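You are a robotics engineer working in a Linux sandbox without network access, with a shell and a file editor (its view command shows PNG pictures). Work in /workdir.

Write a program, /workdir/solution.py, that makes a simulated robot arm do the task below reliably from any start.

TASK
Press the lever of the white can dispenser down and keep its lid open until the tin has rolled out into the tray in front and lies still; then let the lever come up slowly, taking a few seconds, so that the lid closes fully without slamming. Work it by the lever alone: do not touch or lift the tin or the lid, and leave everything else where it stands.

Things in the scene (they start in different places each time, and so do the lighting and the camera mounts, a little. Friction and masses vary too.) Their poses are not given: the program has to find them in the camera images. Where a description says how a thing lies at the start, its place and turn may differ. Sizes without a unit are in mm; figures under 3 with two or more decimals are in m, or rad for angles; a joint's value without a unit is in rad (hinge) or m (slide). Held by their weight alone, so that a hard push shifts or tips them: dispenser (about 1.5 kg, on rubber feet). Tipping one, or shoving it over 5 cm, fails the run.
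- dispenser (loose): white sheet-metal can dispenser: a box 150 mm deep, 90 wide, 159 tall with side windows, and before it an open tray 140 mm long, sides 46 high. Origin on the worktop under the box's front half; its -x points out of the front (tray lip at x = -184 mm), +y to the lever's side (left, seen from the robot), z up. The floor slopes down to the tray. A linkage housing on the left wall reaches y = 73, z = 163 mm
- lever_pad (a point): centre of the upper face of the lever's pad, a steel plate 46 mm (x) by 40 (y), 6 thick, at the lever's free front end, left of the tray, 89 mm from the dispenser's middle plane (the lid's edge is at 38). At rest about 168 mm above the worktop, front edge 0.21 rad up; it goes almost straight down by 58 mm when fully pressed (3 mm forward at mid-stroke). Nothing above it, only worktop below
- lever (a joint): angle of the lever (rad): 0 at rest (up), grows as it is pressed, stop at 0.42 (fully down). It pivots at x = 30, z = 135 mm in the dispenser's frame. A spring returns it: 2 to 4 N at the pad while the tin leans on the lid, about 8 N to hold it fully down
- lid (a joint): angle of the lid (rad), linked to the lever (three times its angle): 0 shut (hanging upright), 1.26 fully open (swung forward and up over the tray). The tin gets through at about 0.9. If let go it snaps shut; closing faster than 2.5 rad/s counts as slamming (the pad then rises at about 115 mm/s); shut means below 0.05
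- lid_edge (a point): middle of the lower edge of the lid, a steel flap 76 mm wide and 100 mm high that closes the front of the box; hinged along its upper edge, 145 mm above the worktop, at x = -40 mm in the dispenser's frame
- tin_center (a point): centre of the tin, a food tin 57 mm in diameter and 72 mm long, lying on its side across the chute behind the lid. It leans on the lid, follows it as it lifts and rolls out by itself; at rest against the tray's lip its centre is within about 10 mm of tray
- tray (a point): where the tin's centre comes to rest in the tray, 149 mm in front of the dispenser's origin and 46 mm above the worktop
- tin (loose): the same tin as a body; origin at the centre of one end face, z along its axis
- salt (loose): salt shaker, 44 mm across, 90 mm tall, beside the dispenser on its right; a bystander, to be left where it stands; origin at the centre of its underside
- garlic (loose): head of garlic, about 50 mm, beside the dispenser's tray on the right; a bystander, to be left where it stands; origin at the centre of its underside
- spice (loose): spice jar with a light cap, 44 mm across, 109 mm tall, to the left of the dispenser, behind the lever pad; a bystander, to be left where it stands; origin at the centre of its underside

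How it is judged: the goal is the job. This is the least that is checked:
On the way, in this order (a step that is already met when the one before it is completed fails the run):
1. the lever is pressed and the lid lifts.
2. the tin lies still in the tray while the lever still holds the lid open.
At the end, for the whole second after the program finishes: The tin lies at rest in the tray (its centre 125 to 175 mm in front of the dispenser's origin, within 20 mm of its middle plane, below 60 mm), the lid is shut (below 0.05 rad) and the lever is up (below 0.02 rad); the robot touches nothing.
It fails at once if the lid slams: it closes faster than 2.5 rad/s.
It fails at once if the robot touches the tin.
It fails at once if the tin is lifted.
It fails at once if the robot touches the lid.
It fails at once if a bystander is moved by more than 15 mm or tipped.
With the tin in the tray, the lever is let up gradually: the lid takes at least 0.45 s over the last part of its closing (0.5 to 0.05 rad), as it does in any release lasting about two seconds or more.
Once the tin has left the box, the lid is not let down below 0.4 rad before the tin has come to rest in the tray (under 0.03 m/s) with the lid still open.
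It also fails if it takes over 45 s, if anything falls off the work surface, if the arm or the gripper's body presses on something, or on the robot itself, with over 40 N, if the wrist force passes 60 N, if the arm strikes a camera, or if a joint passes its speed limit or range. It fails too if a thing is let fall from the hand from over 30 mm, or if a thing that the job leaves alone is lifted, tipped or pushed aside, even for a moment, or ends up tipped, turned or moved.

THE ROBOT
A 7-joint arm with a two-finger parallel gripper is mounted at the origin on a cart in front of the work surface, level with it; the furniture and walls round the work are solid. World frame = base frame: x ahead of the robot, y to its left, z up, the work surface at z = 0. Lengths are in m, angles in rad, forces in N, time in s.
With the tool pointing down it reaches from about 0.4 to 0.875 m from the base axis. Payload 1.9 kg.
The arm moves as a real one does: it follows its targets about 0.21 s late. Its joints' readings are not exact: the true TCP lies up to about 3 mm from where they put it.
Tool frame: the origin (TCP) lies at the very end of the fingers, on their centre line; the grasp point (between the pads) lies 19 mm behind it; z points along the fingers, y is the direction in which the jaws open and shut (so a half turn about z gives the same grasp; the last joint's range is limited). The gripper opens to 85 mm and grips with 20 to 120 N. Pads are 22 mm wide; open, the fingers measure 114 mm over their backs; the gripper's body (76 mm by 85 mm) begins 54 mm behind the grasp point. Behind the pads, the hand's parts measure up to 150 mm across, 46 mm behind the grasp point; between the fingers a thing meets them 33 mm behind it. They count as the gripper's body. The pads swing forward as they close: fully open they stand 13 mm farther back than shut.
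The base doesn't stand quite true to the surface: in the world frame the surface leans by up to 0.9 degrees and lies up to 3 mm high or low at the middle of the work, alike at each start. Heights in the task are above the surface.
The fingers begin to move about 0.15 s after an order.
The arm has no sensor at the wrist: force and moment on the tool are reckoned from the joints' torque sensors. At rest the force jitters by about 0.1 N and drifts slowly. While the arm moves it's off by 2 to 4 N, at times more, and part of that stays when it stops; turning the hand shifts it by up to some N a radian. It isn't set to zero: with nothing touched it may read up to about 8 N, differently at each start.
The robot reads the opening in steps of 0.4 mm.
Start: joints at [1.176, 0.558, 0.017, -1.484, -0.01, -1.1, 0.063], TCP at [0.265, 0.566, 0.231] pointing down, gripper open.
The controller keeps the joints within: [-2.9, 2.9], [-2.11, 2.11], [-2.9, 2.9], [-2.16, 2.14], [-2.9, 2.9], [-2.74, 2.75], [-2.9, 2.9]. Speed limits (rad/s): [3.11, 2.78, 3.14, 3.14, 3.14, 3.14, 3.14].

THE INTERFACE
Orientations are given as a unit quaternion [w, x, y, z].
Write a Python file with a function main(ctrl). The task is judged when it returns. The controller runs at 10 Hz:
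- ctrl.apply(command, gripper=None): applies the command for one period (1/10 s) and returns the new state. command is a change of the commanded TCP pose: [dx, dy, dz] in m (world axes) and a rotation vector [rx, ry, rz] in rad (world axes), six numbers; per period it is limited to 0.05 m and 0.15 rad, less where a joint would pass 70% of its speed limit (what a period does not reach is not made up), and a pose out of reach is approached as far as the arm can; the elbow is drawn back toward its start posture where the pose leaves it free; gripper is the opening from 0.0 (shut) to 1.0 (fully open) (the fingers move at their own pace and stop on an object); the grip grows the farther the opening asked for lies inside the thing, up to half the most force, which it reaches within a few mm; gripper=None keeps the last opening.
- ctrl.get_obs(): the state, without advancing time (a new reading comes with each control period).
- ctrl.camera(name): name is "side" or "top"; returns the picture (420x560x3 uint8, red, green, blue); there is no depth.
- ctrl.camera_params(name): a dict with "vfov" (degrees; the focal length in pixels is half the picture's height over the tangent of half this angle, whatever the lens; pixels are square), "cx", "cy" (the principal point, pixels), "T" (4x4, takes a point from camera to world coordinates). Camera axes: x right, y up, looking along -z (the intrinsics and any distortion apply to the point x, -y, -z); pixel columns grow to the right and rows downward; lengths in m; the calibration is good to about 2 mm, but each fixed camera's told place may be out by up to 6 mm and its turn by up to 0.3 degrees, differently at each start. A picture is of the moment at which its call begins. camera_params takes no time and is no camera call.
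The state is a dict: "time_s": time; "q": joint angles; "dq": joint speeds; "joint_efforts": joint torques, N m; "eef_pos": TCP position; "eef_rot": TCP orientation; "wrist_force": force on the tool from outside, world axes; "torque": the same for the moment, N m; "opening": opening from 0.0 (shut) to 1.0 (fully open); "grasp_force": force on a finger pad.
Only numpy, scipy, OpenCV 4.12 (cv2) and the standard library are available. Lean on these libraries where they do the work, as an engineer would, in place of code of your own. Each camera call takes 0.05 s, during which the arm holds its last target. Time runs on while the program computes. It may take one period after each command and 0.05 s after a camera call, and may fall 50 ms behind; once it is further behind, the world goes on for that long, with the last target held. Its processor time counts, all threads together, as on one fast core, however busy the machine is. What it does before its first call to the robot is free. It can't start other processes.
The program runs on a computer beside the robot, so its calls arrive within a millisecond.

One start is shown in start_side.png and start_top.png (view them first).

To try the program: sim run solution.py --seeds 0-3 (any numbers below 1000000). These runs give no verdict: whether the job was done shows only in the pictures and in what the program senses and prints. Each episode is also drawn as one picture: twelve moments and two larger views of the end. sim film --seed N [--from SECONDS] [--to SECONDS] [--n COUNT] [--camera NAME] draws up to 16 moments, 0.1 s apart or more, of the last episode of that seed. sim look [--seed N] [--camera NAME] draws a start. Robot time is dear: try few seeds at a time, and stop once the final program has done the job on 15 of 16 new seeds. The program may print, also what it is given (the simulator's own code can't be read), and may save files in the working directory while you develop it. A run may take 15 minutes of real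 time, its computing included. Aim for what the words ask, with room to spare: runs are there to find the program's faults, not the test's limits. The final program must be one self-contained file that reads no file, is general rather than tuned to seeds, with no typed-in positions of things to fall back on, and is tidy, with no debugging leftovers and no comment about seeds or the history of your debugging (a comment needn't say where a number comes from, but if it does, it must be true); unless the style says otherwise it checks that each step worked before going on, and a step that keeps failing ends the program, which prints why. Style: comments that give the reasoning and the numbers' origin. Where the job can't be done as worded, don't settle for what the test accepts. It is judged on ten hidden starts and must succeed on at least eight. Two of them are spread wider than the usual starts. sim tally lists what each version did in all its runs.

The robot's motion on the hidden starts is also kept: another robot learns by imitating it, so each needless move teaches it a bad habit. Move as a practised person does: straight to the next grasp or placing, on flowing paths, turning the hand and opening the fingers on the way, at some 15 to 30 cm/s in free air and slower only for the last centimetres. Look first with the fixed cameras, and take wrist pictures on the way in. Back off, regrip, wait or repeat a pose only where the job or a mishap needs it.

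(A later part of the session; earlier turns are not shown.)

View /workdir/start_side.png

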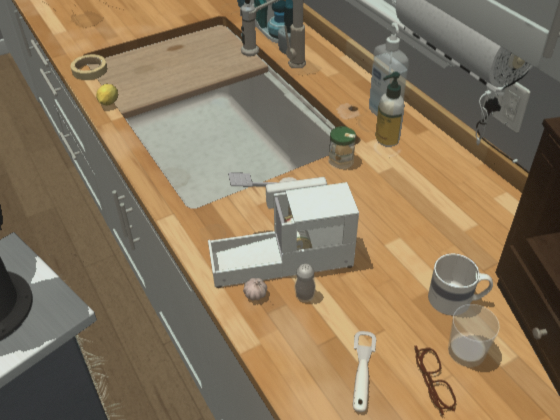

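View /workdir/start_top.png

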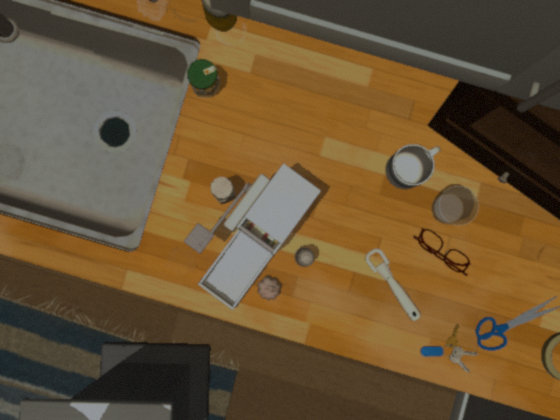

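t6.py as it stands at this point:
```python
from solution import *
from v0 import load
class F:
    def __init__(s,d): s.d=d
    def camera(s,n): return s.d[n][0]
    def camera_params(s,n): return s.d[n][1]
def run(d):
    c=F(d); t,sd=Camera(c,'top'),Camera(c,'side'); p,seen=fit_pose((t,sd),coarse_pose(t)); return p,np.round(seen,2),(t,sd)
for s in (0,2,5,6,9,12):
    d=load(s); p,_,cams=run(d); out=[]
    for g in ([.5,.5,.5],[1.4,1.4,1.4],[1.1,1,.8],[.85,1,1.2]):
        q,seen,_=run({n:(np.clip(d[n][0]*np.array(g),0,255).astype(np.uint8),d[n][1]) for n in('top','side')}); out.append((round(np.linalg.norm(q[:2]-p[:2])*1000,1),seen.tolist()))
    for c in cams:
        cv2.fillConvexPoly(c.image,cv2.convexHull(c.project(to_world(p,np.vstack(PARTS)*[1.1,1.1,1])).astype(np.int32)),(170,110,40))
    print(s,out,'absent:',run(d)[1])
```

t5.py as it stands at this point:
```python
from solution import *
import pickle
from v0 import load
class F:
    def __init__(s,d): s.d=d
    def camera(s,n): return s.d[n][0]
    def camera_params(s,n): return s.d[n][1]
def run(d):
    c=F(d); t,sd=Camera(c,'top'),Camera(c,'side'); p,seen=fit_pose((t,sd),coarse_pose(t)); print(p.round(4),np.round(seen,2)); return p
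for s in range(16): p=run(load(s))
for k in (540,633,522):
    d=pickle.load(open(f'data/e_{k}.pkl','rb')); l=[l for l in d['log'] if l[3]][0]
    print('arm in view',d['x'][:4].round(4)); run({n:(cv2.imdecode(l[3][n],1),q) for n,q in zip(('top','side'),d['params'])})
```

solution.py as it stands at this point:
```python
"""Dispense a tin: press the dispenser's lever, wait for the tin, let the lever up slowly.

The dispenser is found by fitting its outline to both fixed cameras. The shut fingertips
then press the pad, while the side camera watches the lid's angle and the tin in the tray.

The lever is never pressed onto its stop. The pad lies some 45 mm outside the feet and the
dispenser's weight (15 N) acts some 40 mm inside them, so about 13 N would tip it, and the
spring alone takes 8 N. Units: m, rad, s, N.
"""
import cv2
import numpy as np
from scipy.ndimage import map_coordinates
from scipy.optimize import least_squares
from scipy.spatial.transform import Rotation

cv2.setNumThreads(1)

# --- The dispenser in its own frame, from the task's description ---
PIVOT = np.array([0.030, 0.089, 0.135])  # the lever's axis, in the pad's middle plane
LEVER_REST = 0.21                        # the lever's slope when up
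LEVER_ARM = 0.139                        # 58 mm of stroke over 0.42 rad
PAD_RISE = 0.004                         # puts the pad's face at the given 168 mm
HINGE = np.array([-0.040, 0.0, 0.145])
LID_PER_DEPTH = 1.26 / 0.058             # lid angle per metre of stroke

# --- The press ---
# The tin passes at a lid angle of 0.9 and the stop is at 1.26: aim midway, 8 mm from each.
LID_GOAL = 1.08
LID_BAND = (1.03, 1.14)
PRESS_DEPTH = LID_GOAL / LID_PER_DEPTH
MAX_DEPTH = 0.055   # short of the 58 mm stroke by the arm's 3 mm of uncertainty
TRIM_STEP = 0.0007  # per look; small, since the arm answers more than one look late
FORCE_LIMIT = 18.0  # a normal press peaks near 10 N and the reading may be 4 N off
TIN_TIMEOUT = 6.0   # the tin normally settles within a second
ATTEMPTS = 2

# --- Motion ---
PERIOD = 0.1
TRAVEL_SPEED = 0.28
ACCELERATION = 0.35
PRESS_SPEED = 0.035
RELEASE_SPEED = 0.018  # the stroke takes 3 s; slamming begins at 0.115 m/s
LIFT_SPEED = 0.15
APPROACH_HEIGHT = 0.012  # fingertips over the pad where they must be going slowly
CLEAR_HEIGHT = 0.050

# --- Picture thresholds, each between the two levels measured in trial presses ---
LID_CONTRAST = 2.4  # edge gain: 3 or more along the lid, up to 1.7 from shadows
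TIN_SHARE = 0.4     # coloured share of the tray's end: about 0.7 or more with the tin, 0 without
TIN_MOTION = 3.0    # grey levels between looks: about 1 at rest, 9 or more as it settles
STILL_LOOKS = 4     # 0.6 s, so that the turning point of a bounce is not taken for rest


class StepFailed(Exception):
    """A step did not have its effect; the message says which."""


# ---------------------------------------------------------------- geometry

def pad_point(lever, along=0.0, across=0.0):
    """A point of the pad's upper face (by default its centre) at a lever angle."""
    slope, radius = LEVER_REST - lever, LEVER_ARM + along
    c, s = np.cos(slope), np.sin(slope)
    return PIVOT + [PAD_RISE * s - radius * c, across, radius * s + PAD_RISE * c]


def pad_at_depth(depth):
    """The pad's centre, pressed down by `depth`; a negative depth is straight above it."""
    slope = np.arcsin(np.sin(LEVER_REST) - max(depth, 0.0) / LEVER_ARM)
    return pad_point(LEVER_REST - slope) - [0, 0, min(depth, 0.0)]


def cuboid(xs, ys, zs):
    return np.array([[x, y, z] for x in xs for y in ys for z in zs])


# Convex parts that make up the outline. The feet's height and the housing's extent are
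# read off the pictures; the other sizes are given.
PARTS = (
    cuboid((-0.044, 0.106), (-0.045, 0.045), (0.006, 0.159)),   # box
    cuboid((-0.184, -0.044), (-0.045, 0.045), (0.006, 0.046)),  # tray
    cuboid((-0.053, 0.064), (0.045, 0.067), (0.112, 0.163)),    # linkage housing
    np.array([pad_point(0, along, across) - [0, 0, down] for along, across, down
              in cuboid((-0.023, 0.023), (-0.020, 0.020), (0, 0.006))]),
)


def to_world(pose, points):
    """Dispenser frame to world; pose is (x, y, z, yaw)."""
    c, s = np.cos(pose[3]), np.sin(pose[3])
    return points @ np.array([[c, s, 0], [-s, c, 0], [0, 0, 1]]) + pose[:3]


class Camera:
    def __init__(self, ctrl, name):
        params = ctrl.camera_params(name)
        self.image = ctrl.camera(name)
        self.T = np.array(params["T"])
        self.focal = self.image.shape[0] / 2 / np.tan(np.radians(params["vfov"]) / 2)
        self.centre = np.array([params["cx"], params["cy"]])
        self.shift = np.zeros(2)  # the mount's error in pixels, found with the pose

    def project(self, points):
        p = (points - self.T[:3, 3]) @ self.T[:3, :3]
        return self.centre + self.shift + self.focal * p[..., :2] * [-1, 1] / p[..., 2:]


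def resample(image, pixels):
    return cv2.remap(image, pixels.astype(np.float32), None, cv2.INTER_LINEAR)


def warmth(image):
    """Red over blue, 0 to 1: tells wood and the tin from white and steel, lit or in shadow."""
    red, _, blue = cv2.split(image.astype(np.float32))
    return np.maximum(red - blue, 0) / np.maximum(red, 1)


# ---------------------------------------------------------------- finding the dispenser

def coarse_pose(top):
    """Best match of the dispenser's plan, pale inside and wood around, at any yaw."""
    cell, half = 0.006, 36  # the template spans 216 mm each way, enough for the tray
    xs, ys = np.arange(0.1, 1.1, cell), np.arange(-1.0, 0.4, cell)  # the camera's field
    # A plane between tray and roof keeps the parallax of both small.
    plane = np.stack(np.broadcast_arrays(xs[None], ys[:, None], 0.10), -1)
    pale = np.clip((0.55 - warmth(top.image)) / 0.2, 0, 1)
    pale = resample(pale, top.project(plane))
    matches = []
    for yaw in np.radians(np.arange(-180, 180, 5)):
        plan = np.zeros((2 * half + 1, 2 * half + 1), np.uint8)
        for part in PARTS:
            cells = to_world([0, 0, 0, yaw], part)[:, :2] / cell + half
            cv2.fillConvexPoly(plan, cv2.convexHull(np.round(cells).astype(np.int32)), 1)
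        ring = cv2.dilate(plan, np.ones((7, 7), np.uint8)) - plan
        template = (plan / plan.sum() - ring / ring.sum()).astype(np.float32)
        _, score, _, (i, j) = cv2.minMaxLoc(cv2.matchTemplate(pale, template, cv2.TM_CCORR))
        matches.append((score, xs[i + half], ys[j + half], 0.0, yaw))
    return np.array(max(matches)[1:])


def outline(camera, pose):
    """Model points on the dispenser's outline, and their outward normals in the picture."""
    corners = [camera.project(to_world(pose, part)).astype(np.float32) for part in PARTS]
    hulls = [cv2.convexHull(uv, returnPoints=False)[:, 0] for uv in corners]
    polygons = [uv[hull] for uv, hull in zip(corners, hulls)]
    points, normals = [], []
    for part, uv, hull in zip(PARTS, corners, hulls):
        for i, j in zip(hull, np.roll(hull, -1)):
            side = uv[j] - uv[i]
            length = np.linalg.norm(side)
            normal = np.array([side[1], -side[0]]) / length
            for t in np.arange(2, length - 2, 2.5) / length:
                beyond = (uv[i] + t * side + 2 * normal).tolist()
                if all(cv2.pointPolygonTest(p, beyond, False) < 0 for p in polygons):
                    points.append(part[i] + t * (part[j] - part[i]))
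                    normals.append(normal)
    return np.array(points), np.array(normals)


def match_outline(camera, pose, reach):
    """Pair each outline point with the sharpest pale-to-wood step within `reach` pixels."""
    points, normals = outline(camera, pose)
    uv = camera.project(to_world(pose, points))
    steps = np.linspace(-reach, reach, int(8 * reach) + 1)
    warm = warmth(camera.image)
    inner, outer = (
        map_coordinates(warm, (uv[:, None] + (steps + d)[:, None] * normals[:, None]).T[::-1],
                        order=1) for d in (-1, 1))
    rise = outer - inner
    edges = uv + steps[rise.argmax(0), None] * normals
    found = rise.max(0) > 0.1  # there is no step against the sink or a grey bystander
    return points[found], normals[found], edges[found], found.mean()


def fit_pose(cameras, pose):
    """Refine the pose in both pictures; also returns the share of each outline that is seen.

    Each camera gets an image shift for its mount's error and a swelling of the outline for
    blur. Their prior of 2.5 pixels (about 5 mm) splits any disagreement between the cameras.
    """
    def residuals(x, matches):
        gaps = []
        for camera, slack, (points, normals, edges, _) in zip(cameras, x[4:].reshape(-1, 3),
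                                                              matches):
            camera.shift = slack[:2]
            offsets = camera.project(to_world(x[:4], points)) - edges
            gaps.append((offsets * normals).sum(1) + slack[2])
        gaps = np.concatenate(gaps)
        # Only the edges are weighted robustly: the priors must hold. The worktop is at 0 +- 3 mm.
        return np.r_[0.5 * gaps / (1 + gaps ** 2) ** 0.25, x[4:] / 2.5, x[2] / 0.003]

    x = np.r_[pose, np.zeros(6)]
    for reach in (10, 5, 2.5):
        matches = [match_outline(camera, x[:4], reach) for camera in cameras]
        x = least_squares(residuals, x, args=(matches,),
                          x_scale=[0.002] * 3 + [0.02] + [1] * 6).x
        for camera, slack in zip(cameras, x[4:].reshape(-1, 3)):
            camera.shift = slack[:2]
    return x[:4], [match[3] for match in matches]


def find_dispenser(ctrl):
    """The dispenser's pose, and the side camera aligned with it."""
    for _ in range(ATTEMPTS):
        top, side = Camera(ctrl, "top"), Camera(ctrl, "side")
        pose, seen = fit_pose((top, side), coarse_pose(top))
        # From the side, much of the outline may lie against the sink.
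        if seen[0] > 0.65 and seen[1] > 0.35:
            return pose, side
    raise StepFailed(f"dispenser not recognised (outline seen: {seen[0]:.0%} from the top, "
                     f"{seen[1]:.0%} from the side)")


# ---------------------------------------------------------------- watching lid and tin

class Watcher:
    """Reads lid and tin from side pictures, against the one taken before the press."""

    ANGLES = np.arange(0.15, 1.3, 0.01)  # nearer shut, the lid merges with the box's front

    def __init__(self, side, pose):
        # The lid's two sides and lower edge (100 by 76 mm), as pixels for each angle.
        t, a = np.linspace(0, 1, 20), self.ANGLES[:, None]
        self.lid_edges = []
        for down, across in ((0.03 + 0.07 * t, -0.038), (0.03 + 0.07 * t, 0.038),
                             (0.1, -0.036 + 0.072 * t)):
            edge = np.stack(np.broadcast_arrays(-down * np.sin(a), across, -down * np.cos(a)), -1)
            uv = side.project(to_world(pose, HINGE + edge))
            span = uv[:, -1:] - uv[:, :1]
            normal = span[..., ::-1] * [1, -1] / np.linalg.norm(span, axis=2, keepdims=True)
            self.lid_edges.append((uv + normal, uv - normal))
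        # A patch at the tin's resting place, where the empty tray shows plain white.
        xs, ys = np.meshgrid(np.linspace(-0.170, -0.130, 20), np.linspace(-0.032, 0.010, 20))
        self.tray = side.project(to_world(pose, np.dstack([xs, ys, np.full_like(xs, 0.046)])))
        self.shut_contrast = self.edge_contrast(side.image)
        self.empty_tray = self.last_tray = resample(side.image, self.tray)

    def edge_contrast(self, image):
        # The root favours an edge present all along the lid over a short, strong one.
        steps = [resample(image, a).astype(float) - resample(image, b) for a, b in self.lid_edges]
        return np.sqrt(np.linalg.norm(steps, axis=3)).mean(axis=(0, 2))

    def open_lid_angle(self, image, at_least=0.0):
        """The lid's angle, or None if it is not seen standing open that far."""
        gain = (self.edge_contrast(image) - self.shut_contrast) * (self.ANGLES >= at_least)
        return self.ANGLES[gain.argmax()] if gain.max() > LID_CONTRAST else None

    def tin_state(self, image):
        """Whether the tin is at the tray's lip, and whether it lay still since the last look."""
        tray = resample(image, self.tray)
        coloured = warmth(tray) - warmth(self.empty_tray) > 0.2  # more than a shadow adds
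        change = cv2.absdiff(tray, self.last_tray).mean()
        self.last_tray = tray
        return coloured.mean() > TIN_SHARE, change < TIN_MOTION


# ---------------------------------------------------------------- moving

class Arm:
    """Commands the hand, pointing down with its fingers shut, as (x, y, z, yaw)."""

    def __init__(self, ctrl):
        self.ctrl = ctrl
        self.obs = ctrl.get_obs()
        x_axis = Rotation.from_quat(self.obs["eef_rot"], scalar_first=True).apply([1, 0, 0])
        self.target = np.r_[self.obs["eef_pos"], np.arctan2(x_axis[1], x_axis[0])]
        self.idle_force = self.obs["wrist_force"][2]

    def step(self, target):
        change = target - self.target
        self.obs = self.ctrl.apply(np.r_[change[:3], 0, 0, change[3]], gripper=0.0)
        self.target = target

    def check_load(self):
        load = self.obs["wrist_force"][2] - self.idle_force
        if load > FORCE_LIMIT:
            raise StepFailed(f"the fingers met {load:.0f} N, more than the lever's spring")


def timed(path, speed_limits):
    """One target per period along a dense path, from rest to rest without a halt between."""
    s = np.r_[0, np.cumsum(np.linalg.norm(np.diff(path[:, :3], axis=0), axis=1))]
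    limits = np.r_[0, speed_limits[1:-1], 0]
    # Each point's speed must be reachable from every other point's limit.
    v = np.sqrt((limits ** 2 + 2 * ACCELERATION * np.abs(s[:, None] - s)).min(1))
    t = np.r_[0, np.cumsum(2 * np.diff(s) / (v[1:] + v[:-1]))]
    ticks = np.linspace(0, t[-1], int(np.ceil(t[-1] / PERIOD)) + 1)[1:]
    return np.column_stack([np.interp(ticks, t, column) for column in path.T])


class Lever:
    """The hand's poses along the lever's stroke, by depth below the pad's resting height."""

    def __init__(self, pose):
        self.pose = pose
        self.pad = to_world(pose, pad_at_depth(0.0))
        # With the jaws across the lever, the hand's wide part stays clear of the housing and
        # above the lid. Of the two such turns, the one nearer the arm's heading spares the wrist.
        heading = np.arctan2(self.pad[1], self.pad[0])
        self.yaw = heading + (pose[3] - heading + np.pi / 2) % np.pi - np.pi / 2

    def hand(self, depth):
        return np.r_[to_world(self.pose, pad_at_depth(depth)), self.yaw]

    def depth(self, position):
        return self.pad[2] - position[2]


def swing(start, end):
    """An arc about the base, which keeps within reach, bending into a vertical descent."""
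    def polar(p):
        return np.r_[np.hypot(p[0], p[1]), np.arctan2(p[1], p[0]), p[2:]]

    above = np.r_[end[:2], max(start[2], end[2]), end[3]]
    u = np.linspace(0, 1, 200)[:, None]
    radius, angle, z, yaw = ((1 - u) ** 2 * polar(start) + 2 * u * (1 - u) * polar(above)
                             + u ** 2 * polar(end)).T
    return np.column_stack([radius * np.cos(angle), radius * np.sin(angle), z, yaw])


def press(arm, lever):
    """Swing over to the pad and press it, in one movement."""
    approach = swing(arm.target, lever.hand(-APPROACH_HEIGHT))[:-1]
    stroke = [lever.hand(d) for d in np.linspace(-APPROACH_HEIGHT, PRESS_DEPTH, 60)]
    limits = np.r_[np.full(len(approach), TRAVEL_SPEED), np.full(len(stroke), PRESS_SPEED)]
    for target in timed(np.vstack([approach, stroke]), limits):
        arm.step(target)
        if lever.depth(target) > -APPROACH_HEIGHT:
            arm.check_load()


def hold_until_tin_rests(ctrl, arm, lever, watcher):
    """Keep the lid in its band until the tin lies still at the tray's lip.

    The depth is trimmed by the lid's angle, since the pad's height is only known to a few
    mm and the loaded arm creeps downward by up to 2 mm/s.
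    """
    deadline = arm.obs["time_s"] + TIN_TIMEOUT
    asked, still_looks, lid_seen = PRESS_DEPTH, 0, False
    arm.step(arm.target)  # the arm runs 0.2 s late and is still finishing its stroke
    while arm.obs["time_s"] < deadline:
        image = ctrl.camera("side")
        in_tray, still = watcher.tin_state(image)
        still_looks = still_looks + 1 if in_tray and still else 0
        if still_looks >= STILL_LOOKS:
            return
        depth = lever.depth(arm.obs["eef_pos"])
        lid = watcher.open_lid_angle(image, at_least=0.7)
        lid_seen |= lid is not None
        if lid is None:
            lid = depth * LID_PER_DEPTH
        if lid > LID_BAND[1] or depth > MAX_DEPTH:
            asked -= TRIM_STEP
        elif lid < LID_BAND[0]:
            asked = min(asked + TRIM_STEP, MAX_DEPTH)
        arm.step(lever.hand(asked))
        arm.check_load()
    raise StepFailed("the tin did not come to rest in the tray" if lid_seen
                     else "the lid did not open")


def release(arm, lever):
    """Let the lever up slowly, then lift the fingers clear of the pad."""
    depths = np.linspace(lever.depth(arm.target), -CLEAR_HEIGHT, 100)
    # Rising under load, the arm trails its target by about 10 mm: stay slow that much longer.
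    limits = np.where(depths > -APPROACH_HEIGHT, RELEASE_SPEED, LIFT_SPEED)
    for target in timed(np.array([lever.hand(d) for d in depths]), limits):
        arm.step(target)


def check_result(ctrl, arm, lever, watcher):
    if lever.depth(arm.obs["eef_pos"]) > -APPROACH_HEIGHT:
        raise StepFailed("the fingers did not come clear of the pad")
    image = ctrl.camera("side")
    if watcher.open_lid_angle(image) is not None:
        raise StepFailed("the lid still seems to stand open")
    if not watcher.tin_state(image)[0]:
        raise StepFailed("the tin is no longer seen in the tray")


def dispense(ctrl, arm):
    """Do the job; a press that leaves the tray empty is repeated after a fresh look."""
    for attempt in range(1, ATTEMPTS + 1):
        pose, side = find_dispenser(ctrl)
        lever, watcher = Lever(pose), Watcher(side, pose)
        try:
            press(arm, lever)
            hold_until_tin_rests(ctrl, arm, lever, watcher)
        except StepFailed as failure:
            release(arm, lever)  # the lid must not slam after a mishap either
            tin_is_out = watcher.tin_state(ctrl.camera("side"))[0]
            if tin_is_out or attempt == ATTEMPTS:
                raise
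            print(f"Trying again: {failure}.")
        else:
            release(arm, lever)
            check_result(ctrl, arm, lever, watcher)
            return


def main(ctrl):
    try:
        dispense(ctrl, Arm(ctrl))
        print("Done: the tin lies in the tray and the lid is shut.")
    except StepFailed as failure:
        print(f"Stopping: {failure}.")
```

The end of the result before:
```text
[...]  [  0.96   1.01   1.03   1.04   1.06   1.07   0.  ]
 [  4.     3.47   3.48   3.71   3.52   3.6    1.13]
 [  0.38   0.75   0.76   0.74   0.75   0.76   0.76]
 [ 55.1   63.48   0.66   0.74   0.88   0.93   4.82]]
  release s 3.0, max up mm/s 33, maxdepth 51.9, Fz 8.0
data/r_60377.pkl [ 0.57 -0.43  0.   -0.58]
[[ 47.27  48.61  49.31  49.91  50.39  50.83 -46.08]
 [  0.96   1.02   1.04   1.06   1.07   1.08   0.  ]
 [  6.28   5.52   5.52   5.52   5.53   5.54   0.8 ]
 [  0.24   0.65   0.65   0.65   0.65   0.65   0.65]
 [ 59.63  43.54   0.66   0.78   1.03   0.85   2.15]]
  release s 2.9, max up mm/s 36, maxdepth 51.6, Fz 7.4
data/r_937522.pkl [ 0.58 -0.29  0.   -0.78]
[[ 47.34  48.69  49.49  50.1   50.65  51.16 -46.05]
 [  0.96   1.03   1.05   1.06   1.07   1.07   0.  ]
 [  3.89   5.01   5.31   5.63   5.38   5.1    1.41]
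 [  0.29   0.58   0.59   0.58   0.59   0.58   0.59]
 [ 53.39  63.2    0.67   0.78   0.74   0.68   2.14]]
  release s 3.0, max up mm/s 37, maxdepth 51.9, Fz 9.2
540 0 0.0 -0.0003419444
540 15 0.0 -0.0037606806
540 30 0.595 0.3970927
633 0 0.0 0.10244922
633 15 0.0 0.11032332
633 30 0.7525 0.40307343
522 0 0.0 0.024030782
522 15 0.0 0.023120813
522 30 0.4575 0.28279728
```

```bash
cd /workdir; python3 - <<'E'
s=open('solution.py').read()
s=s.replace('''    pale = np.clip((0.55 - warmth(top.image)) / 0.2, 0, 1)
    pale = resample(pale, top.project(plane))
''','''    # Wood fills about half the picture, which gives its warmth in the present light.
    warm = warmth(top.image)
    pale = np.clip((0.7 - warm / max(np.percentile(warm, 75), 0.1)) / 0.25, 0, 1)
    pale = resample(pale.astype(np.float32), top.project(plane))
''')
s=s.replace("TIN_SHARE = 0.4     # coloured share of the tray's end: about 0.7 or more with the tin, 0 without","TIN_SHARE = 0.25    # coloured share of the tray's end: 0.45 or more with the tin, 0 without")
open('solution.py','w').write(s)
E
python3 t6.py; python3 t5.py | head -16; sim run solution.py --seeds 100-107
```

```text
0 [(np.float64(0.1), [0.98, 0.77]), (np.float64(0.2), [0.98, 0.77]), (np.float64(0.0), [0.98, 0.76]), (np.float64(0.2), [0.98, 0.75])] absent: [0.   0.19]
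2 [(np.float64(0.0), [0.97, 0.67]), (np.float64(0.1), [0.97, 0.66]), (np.float64(0.1), [0.97, 0.66]), (np.float64(0.2), [0.96, 0.63])] absent: [0.14 0.06]
5 [(np.float64(0.1), [0.9, 0.65]), (np.float64(0.1), [0.9, 0.66]), (np.float64(0.0), [0.9, 0.65]), (np.float64(0.2), [0.86, 0.54])] absent: [0.23 0.14]
6 [(np.float64(0.1), [0.99, 0.93]), (np.float64(0.0), [0.99, 0.93]), (np.float64(0.0), [0.99, 0.92]), (np.float64(0.1), [0.97, 0.83])] absent: [0.02 0.19]
9 [(np.float64(0.1), [0.99, 0.62]), (np.float64(0.1), [0.99, 0.62]), (np.float64(0.2), [0.98, 0.6]), (np.float64(0.5), [0.96, 0.56])] absent: [0.04 0.03]
12 [(np.float64(0.1), [0.99, 0.93]), (np.float64(0.2), [0.99, 0.93]), (np.float64(0.0), [0.98, 0.92]), (np.float64(0.3), [0.96, 0.84])] absent: [0.06 0.02]
[ 5.165e-01 -3.475e-01  4.000e-04 -8.403e-01] [0.98 0.77]
[ 0.541  -0.3356  0.001  -0.1835] [0.99 0.86]
[ 0.5796 -0.2898  0.0022 -0.7833] [0.97 0.67]
[ 0.6025 -0.3189  0.0009 -0.4357] [0.98 0.66]
[ 6.337e-01 -3.371e-01  3.000e-04 -7.940e-01] [0.99 0.73]
[ 0.5652 -0.255   0.0015 -0.6486] [0.9  0.65]
[ 0.5669 -0.4281  0.0025 -0.5836] [0.99 0.93]
[ 5.236e-01 -3.101e-01  6.000e-04 -6.887e-01] [0.99 0.71]
[ 5.538e-01 -3.079e-01  4.000e-04 -2.964e-01] [0.99 0.69]
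[ 6.426e-01 -2.822e-01  5.000e-04 -3.026e-01] [0.99 0.63]
[ 0.618  -0.3724  0.0015 -0.7456] [0.97 0.82]
[ 0.5222 -0.3486  0.0023 -0.8255] [0.98 0.76]
[ 0.4972 -0.4189  0.0014 -0.7243] [0.99 0.92]
[ 0.5619 -0.3291  0.0008 -0.6658] [0.97 0.74]
[ 0.5435 -0.3015  0.0007 -0.2397] [0.98 0.69]
[ 0.5516 -0.303   0.0009 -0.8161] [0.99 0.69]
seed 100: ran (12.72 s, 0.07 s of it while the program computed)
  peaks (forces smoothed over 0.04 s; joint_speed as a share of its limit): {'wrist_N': 9.05, 'joint_speed': 0.13}
  printed:
    Done: the tin lies in the tray and the lid is shut.
seed 101: ran (12.67 s, 0.12 s of it while the program computed)
  peaks (forces smoothed over 0.04 s; joint_speed as a share of its limit): {'wrist_N': 8.88, 'joint_speed': 0.14}
  printed:
    Done: the tin lies in the tray and the lid is shut.
seed 102: ran (12.17 s, 0.12 s of it while the program computed)
  peaks (forces smoothed over 0.04 s; joint_speed as a share of its limit): {'wrist_N': 9.4, 'joint_speed': 0.13}
  printed:
    Done: the tin lies in the tray and the lid is shut.
seed 103: ran (12.87 s, 0.12 s of it while the program computed)
  peaks (forces smoothed over 0.04 s; joint_speed as a share of its limit): {'wrist_N': 9.04, 'joint_speed': 0.15}
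  printed:
    Done: the tin lies in the tray and the lid is shut.
seed 104: ran (12.38 s, 0.13 s of it while the program computed)
  peaks (forces smoothed over 0.04 s; joint_speed as a share of its limit): {'wrist_N': 8.71, 'joint_speed': 0.14}
  printed:
    Done: the tin lies in the tray and the lid is shut.
seed 105: ran (12.65 s)
  peaks (forces smoothed over 0.04 s; joint_speed as a share of its limit): {'wrist_N': 9.21, 'joint_speed': 0.14}
  printed:
    Done: the tin lies in the tray and the lid is shut.
seed 106: ran (12.83 s, 0.08 s of it while the program computed)
  peaks (forces smoothed over 0.04 s; joint_speed as a share of its limit): {'wrist_N': 8.69, 'joint_speed': 0.14}
  printed:
    Done: the tin lies in the tray and the lid is shut.
seed 107: ran (12.8 s, 0.05 s of it while the program computed)
  peaks (forces smoothed over 0.04 s; joint_speed as a share of its limit): {'wrist_N': 9.09, 'joint_speed': 0.15}
  printed:
    Done: the tin lies in the tray and the lid is shut.
seed 100 drawn, picture: /workdir/pics/film_33_100.png
seed 101 drawn, picture: /workdir/pics/film_33_101.png
seed 102 drawn, picture: /workdir/pics/film_33_102.png
seed 103 drawn, picture: /workdir/pics/film_33_103.png
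seed 104 drawn, picture: /workdir/pics/film_33_104.png
seed 105 drawn, picture: /workdir/pics/film_33_105.png
seed 106 drawn, picture: /workdir/pics/film_33_106.png
seed 107 drawn, picture: /workdir/pics/film_33_107.png
8 run
```

View /workdir/pics/film_33_103.png

```bash
cd /workdir; cat > mont.py <<'E'
import cv2,numpy as np,sys
R=[]
for f in sys.argv[1:]:
    I=cv2.imread(f); z=lambda a:cv2.resize(a,(240,240),interpolation=cv2.INTER_CUBIC)
    t=lambda k:z(I[225*(k//4)+55:225*(k//4)+185,300*(k%4)+75:300*(k%4)+205])
    R.append(np.hstack([t(0),t(5),t(6),t(7),t(8),z(I[675+110:675+370,750:1010]),z(I[675+110:675+370,150:410])]))
cv2.imwrite('pics/z.png',np.vstack(R))
E
python3 mont.py pics/film_33_*.png
```

View /workdir/pics/z.png

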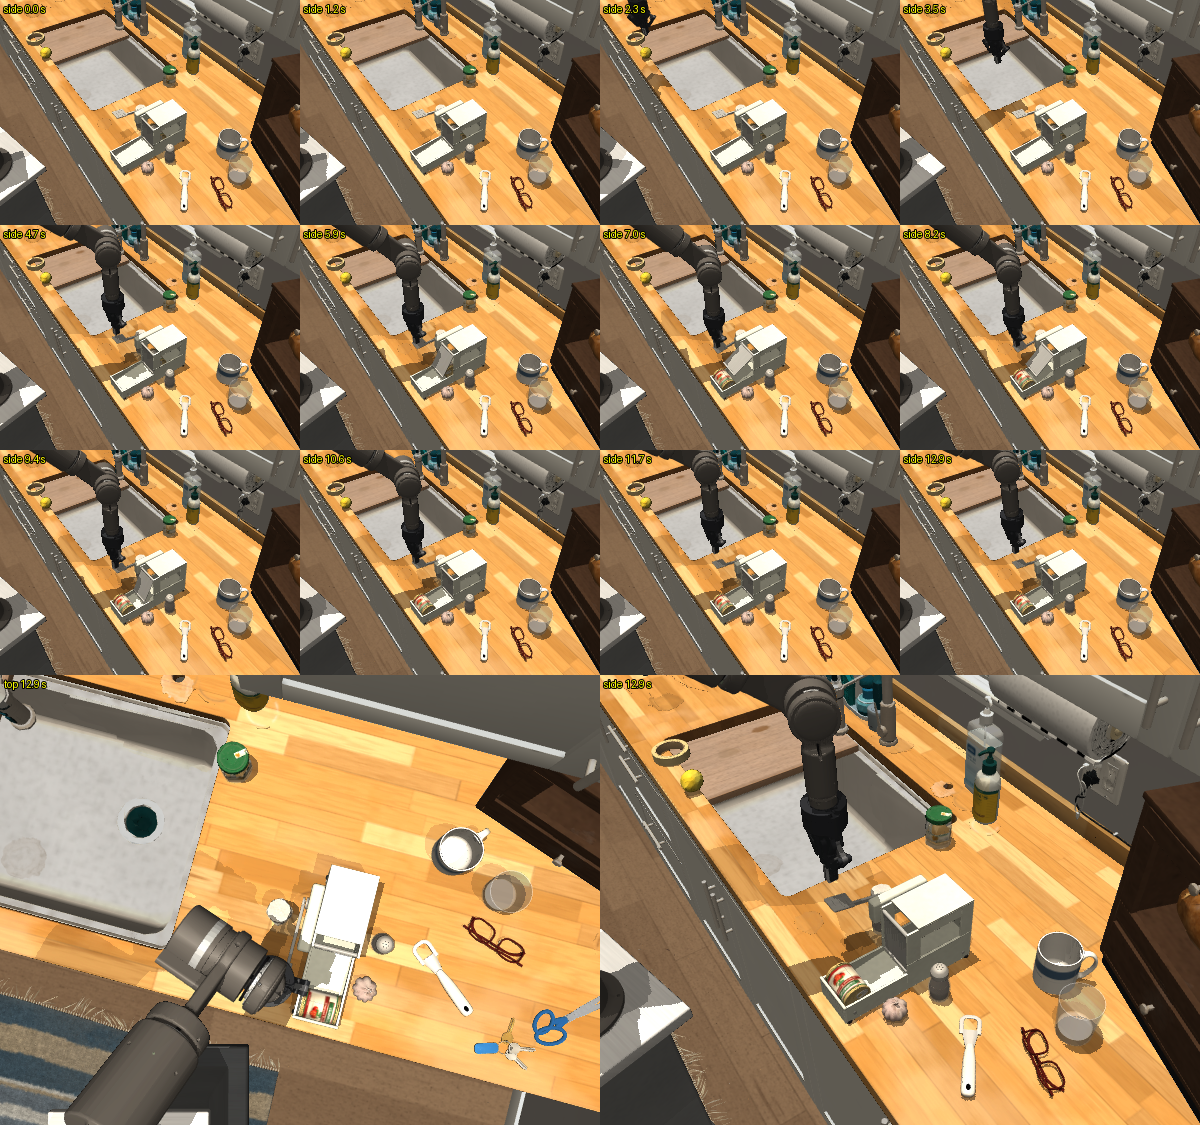

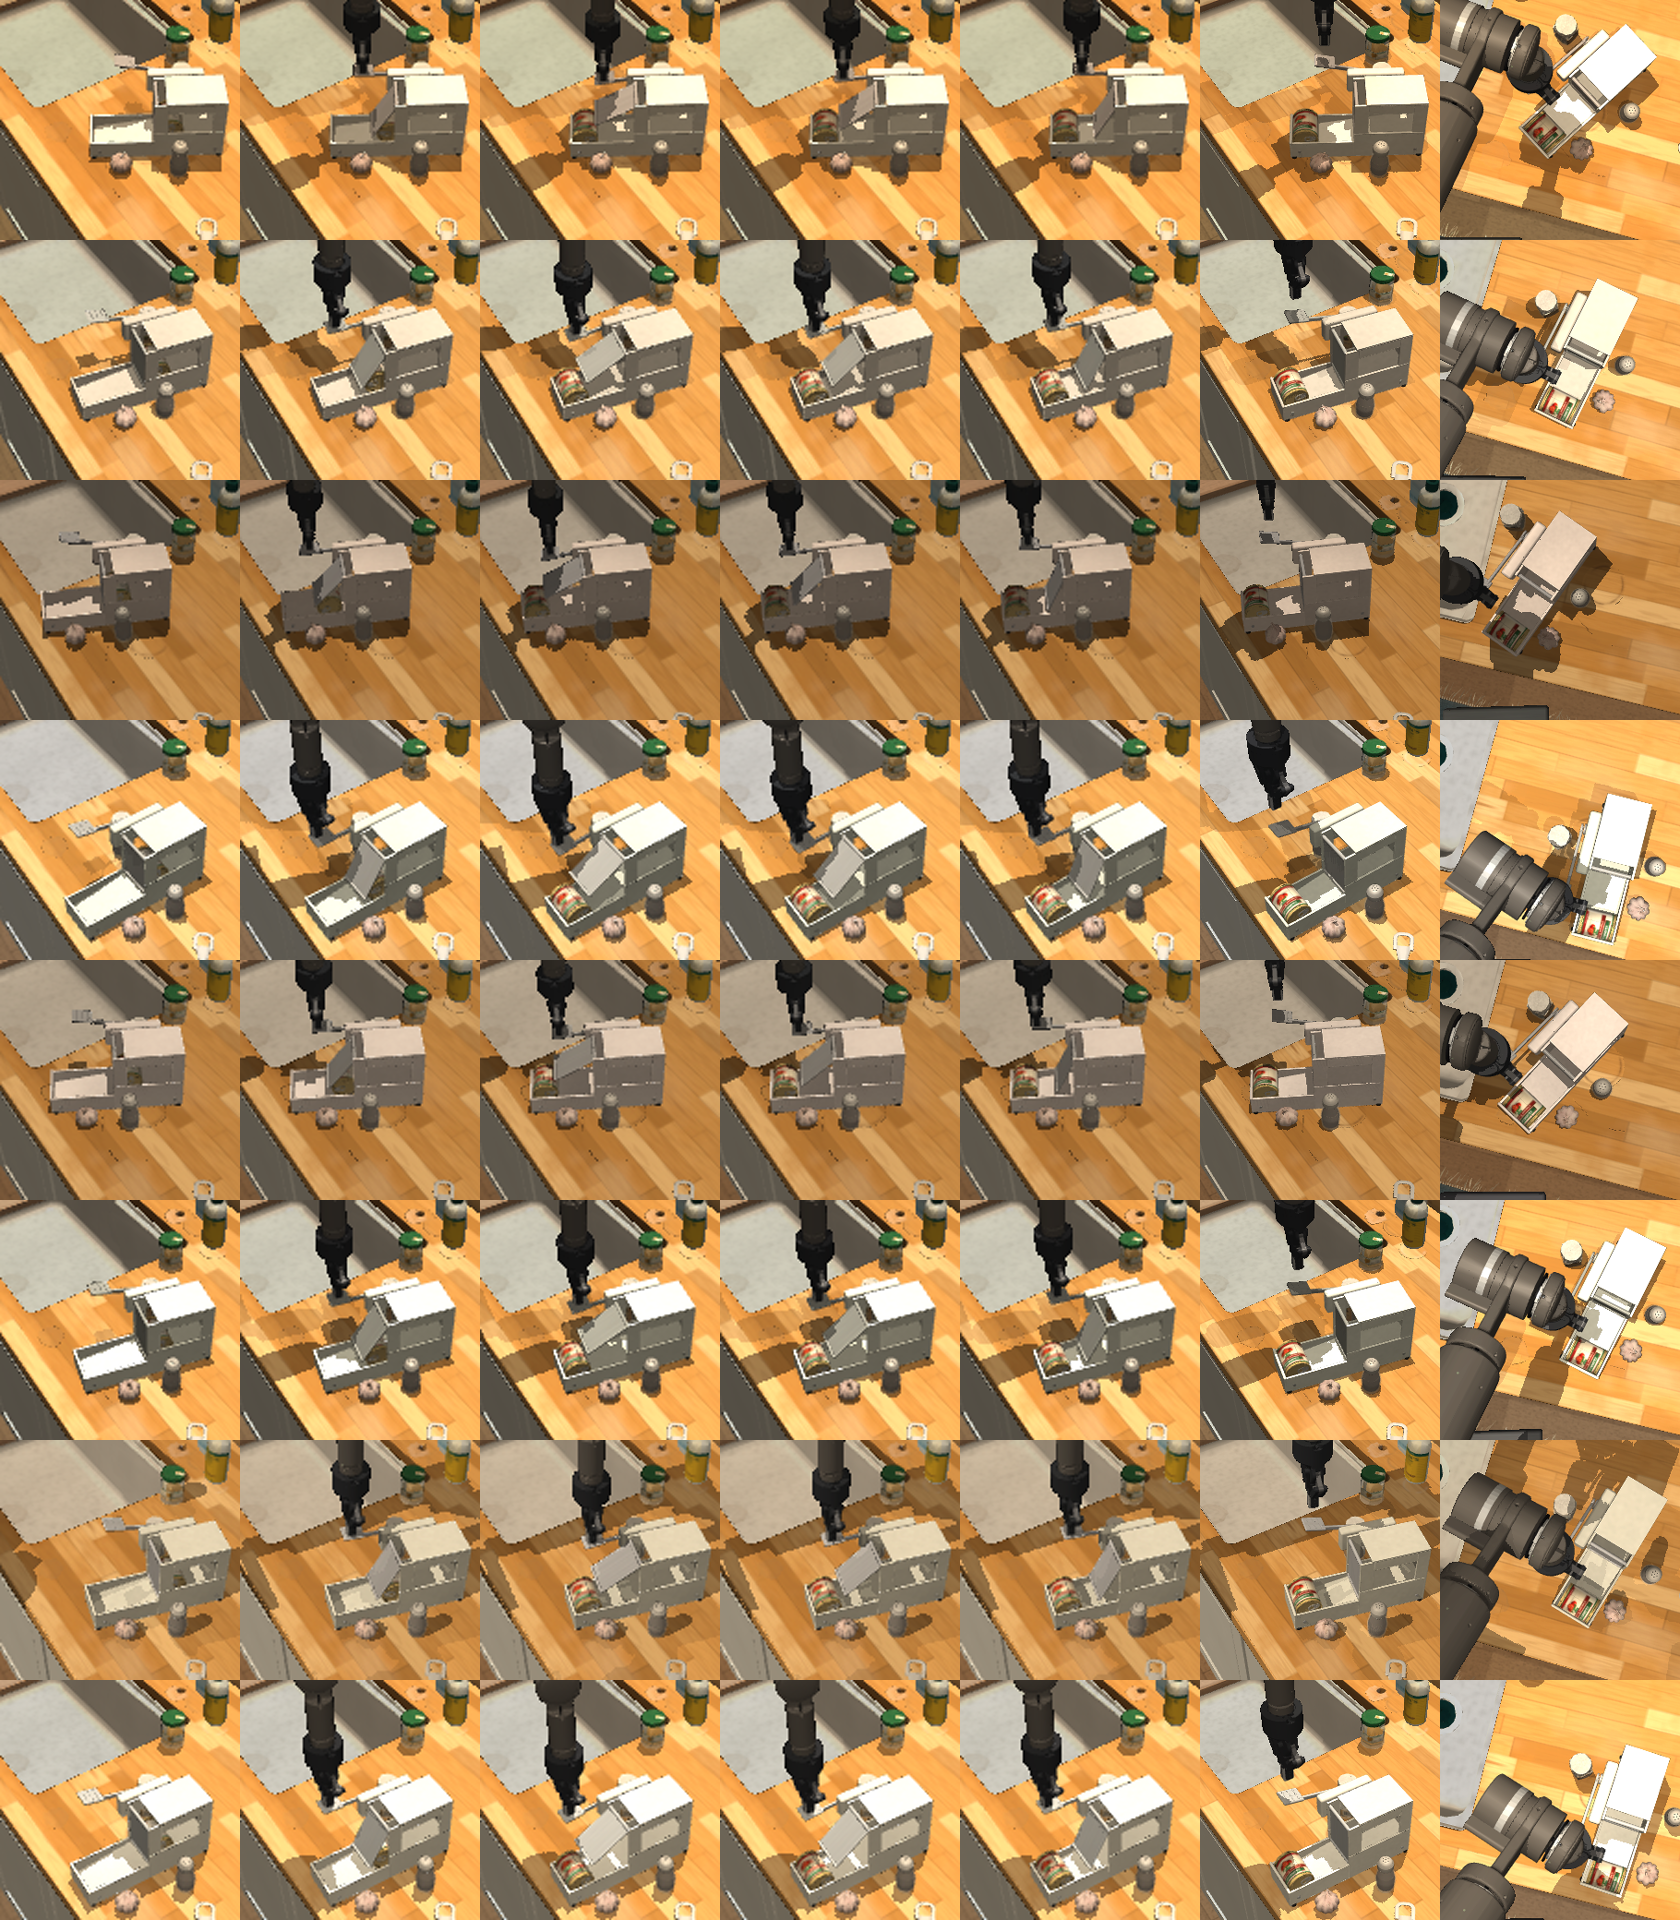

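```bash
cd /workdir; sim run solution.py --seeds 108-115 | grep -v drawn; python3 mont.py $(ls -t pics/film_*_1[01][0-9].png | head -8 | sort); sim tally
```

View /workdir/pics/z.png

```text
seed 108: ran (12.37 s, 0.12 s of it while the program computed)
  peaks (forces smoothed over 0.04 s; joint_speed as a share of its limit): {'wrist_N': 9.35, 'joint_speed': 0.14}
  printed:
    Done: the tin lies in the tray and the lid is shut.
seed 109: ran (12.85 s, 0.1 s of it while the program computed)
  peaks (forces smoothed over 0.04 s; joint_speed as a share of its limit): {'wrist_N': 8.81, 'joint_speed': 0.14}
  printed:
    Done: the tin lies in the tray and the lid is shut.
seed 110: ran (12.54 s, 0.09 s of it while the program computed)
  peaks (forces smoothed over 0.04 s; joint_speed as a share of its limit): {'wrist_N': 8.99, 'joint_speed': 0.14}
  printed:
    Done: the tin lies in the tray and the lid is shut.
seed 111: ran (12.45 s, 0.1 s of it while the program computed)
  peaks (forces smoothed over 0.04 s; joint_speed as a share of its limit): {'wrist_N': 9.39, 'joint_speed': 0.14}
  printed:
    Done: the tin lies in the tray and the lid is shut.
seed 112: ran (12.71 s, 0.06 s of it while the program computed)
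  peaks (forces smoothed over 0.04 s; joint_speed as a share of its limit): {'wrist_N': 9.07, 'joint_speed': 0.14}
  printed:
    Done: the tin lies in the tray and the lid is shut.
seed 113: ran (12.64 s, 0.09 s of it while the program computed)
  peaks (forces smoothed over 0.04 s; joint_speed as a share of its limit): {'wrist_N': 9.22, 'joint_speed': 0.14}
  printed:
    Done: the tin lies in the tray and the lid is shut.
seed 114: ran (13.12 s, 0.07 s of it while the program computed)
  peaks (forces smoothed over 0.04 s; joint_speed as a share of its limit): {'wrist_N': 8.66, 'joint_speed': 0.14}
  printed:
    Done: the tin lies in the tray and the lid is shut.
seed 115: ran (12.71 s, 0.16 s of it while the program computed)
  peaks (forces smoothed over 0.04 s; joint_speed as a share of its limit): {'wrist_N': 8.94, 'joint_speed': 0.14}
  printed:
    Done: the tin lies in the tray and the lid is shut.
8 run
version 1, probe.py: 2 runs, on seeds 0-1; peak wrist force 0 N, highest fall 0 mm, largest shift of a thing to be left alone 1 mm
version 2, probe.py: 14 runs, on seeds 2-15; peak wrist force 0 N, highest fall 0 mm, largest shift of a thing to be left alone 1 mm
version 3, exp.py: 1 runs, on seeds 0; peak wrist force 9 N, highest fall 0 mm, largest shift of a thing to be left alone 0 mm
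version 4, exp.py: 3 runs, on seeds 1,4,11; peak wrist force 10 N, highest fall 0 mm, largest shift of a thing to be left alone 3 mm
version 5, dbg.py: 4 runs, on seeds 2,5-6,14; peak wrist force 9 N, highest fall 0 mm, largest shift of a thing to be left alone 3 mm
version 6, miss.py: 1 runs, on seeds 7; peak wrist force 10 N, highest fall 0 mm, largest shift of a thing to be left alone 1 mm
version 7, solution.py as it stands: 16 runs, on seeds 100-115; peak wrist force 9 N, highest fall 0 mm, largest shift of a thing to be left alone 3 mm
```

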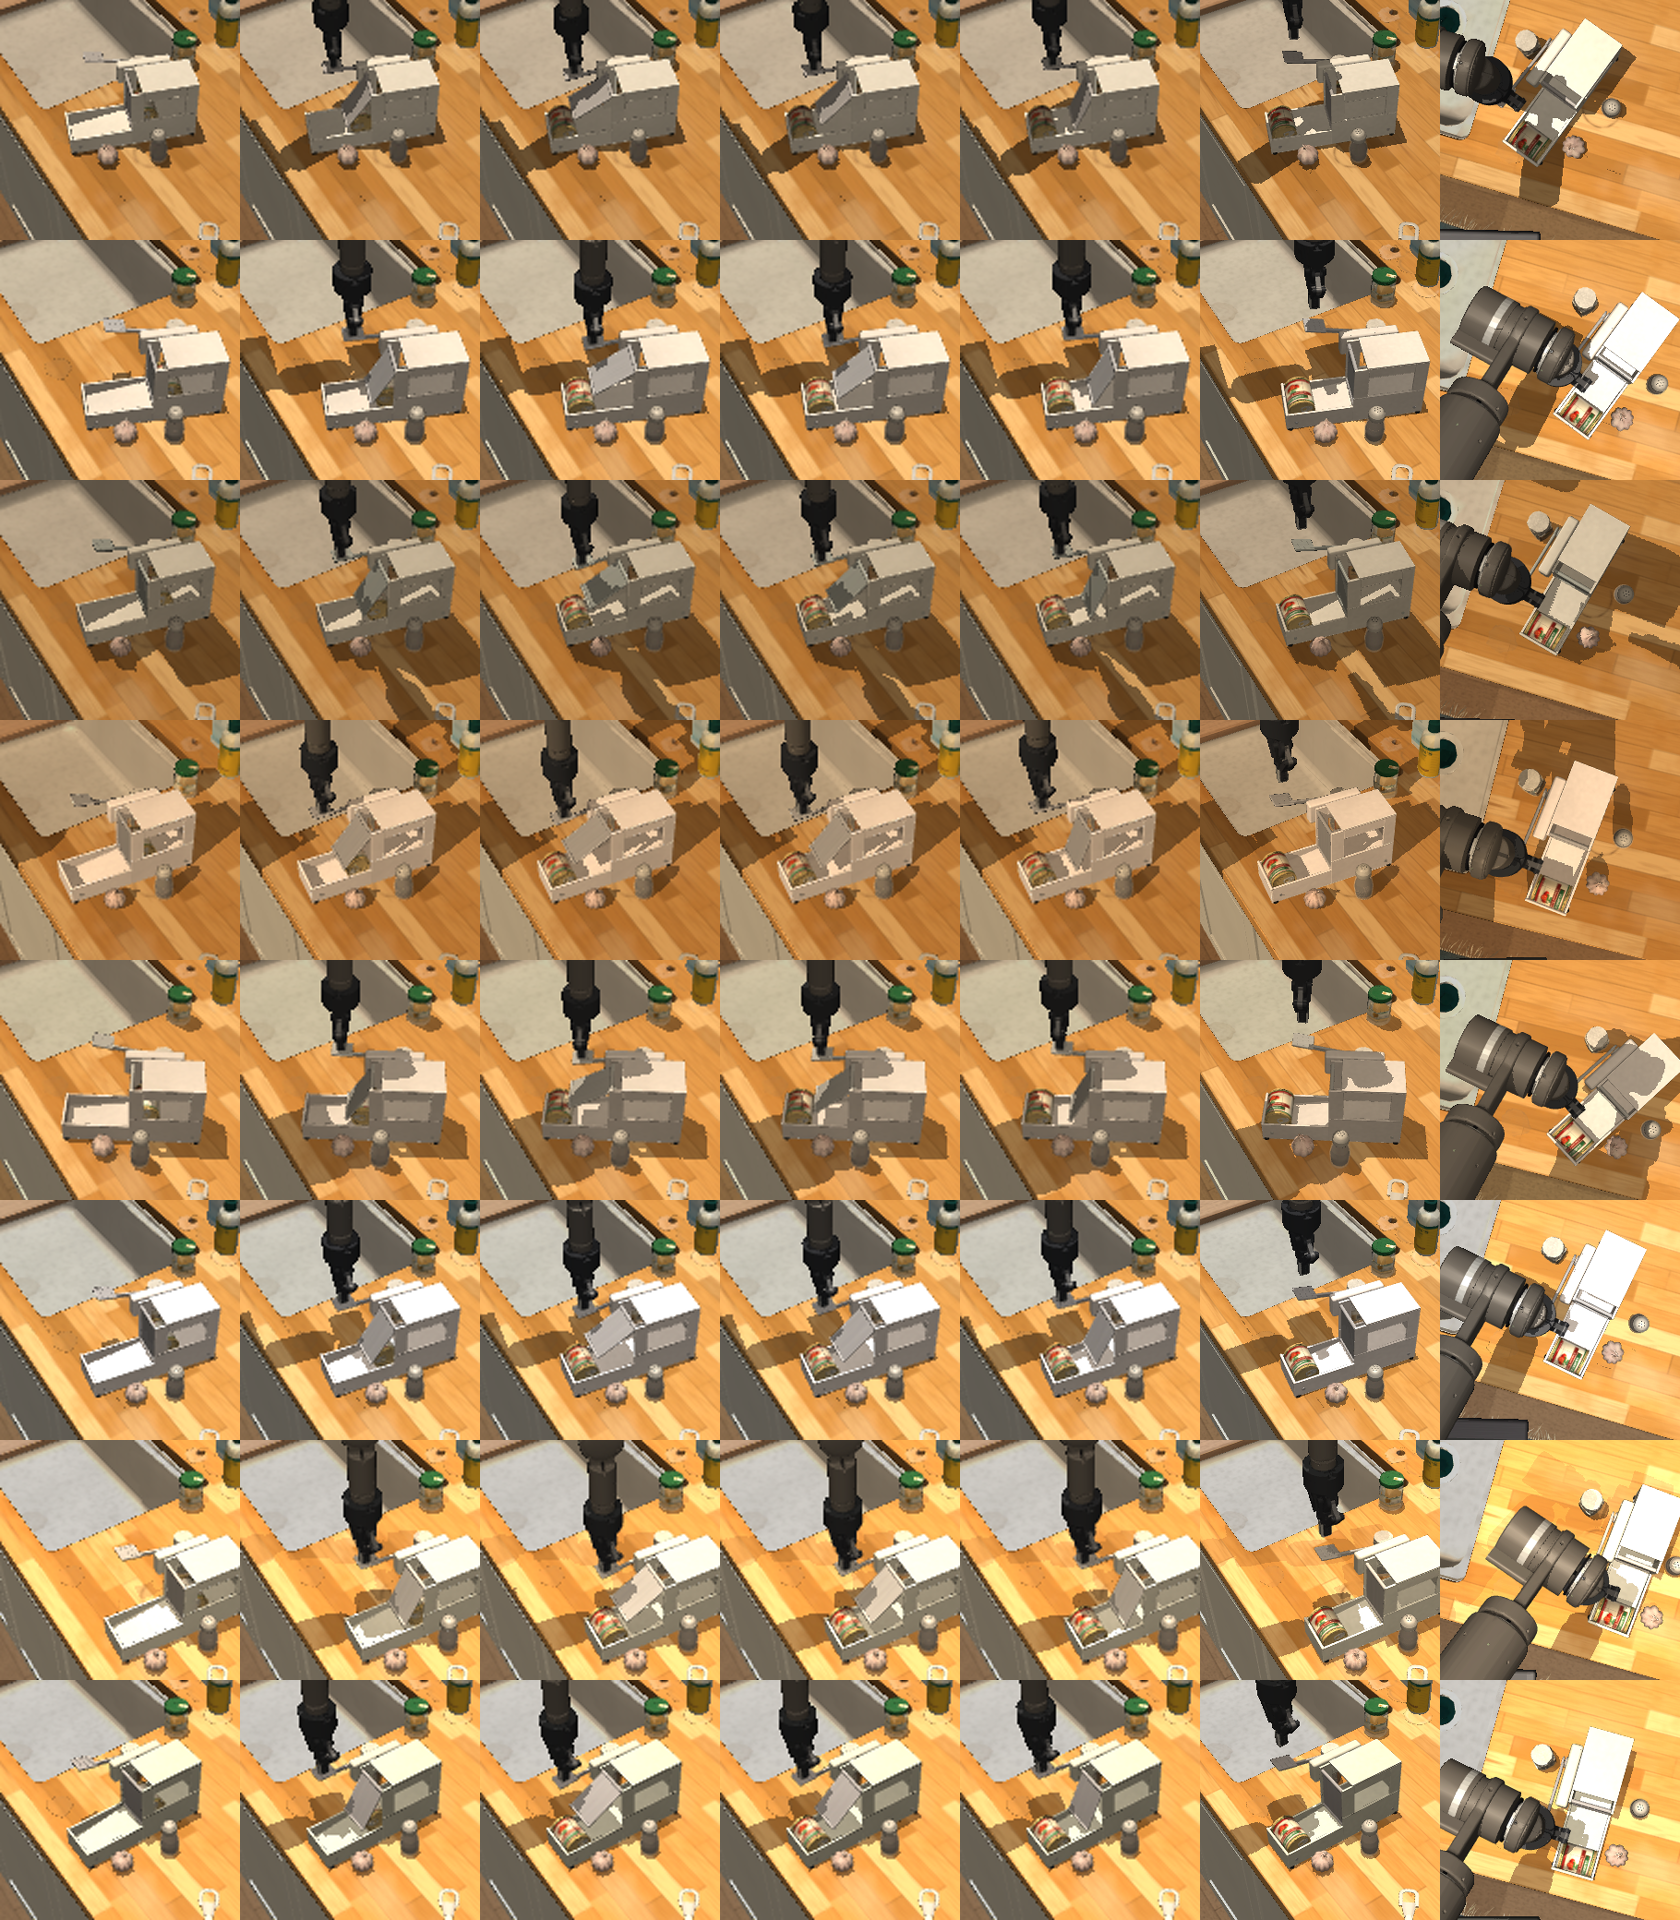

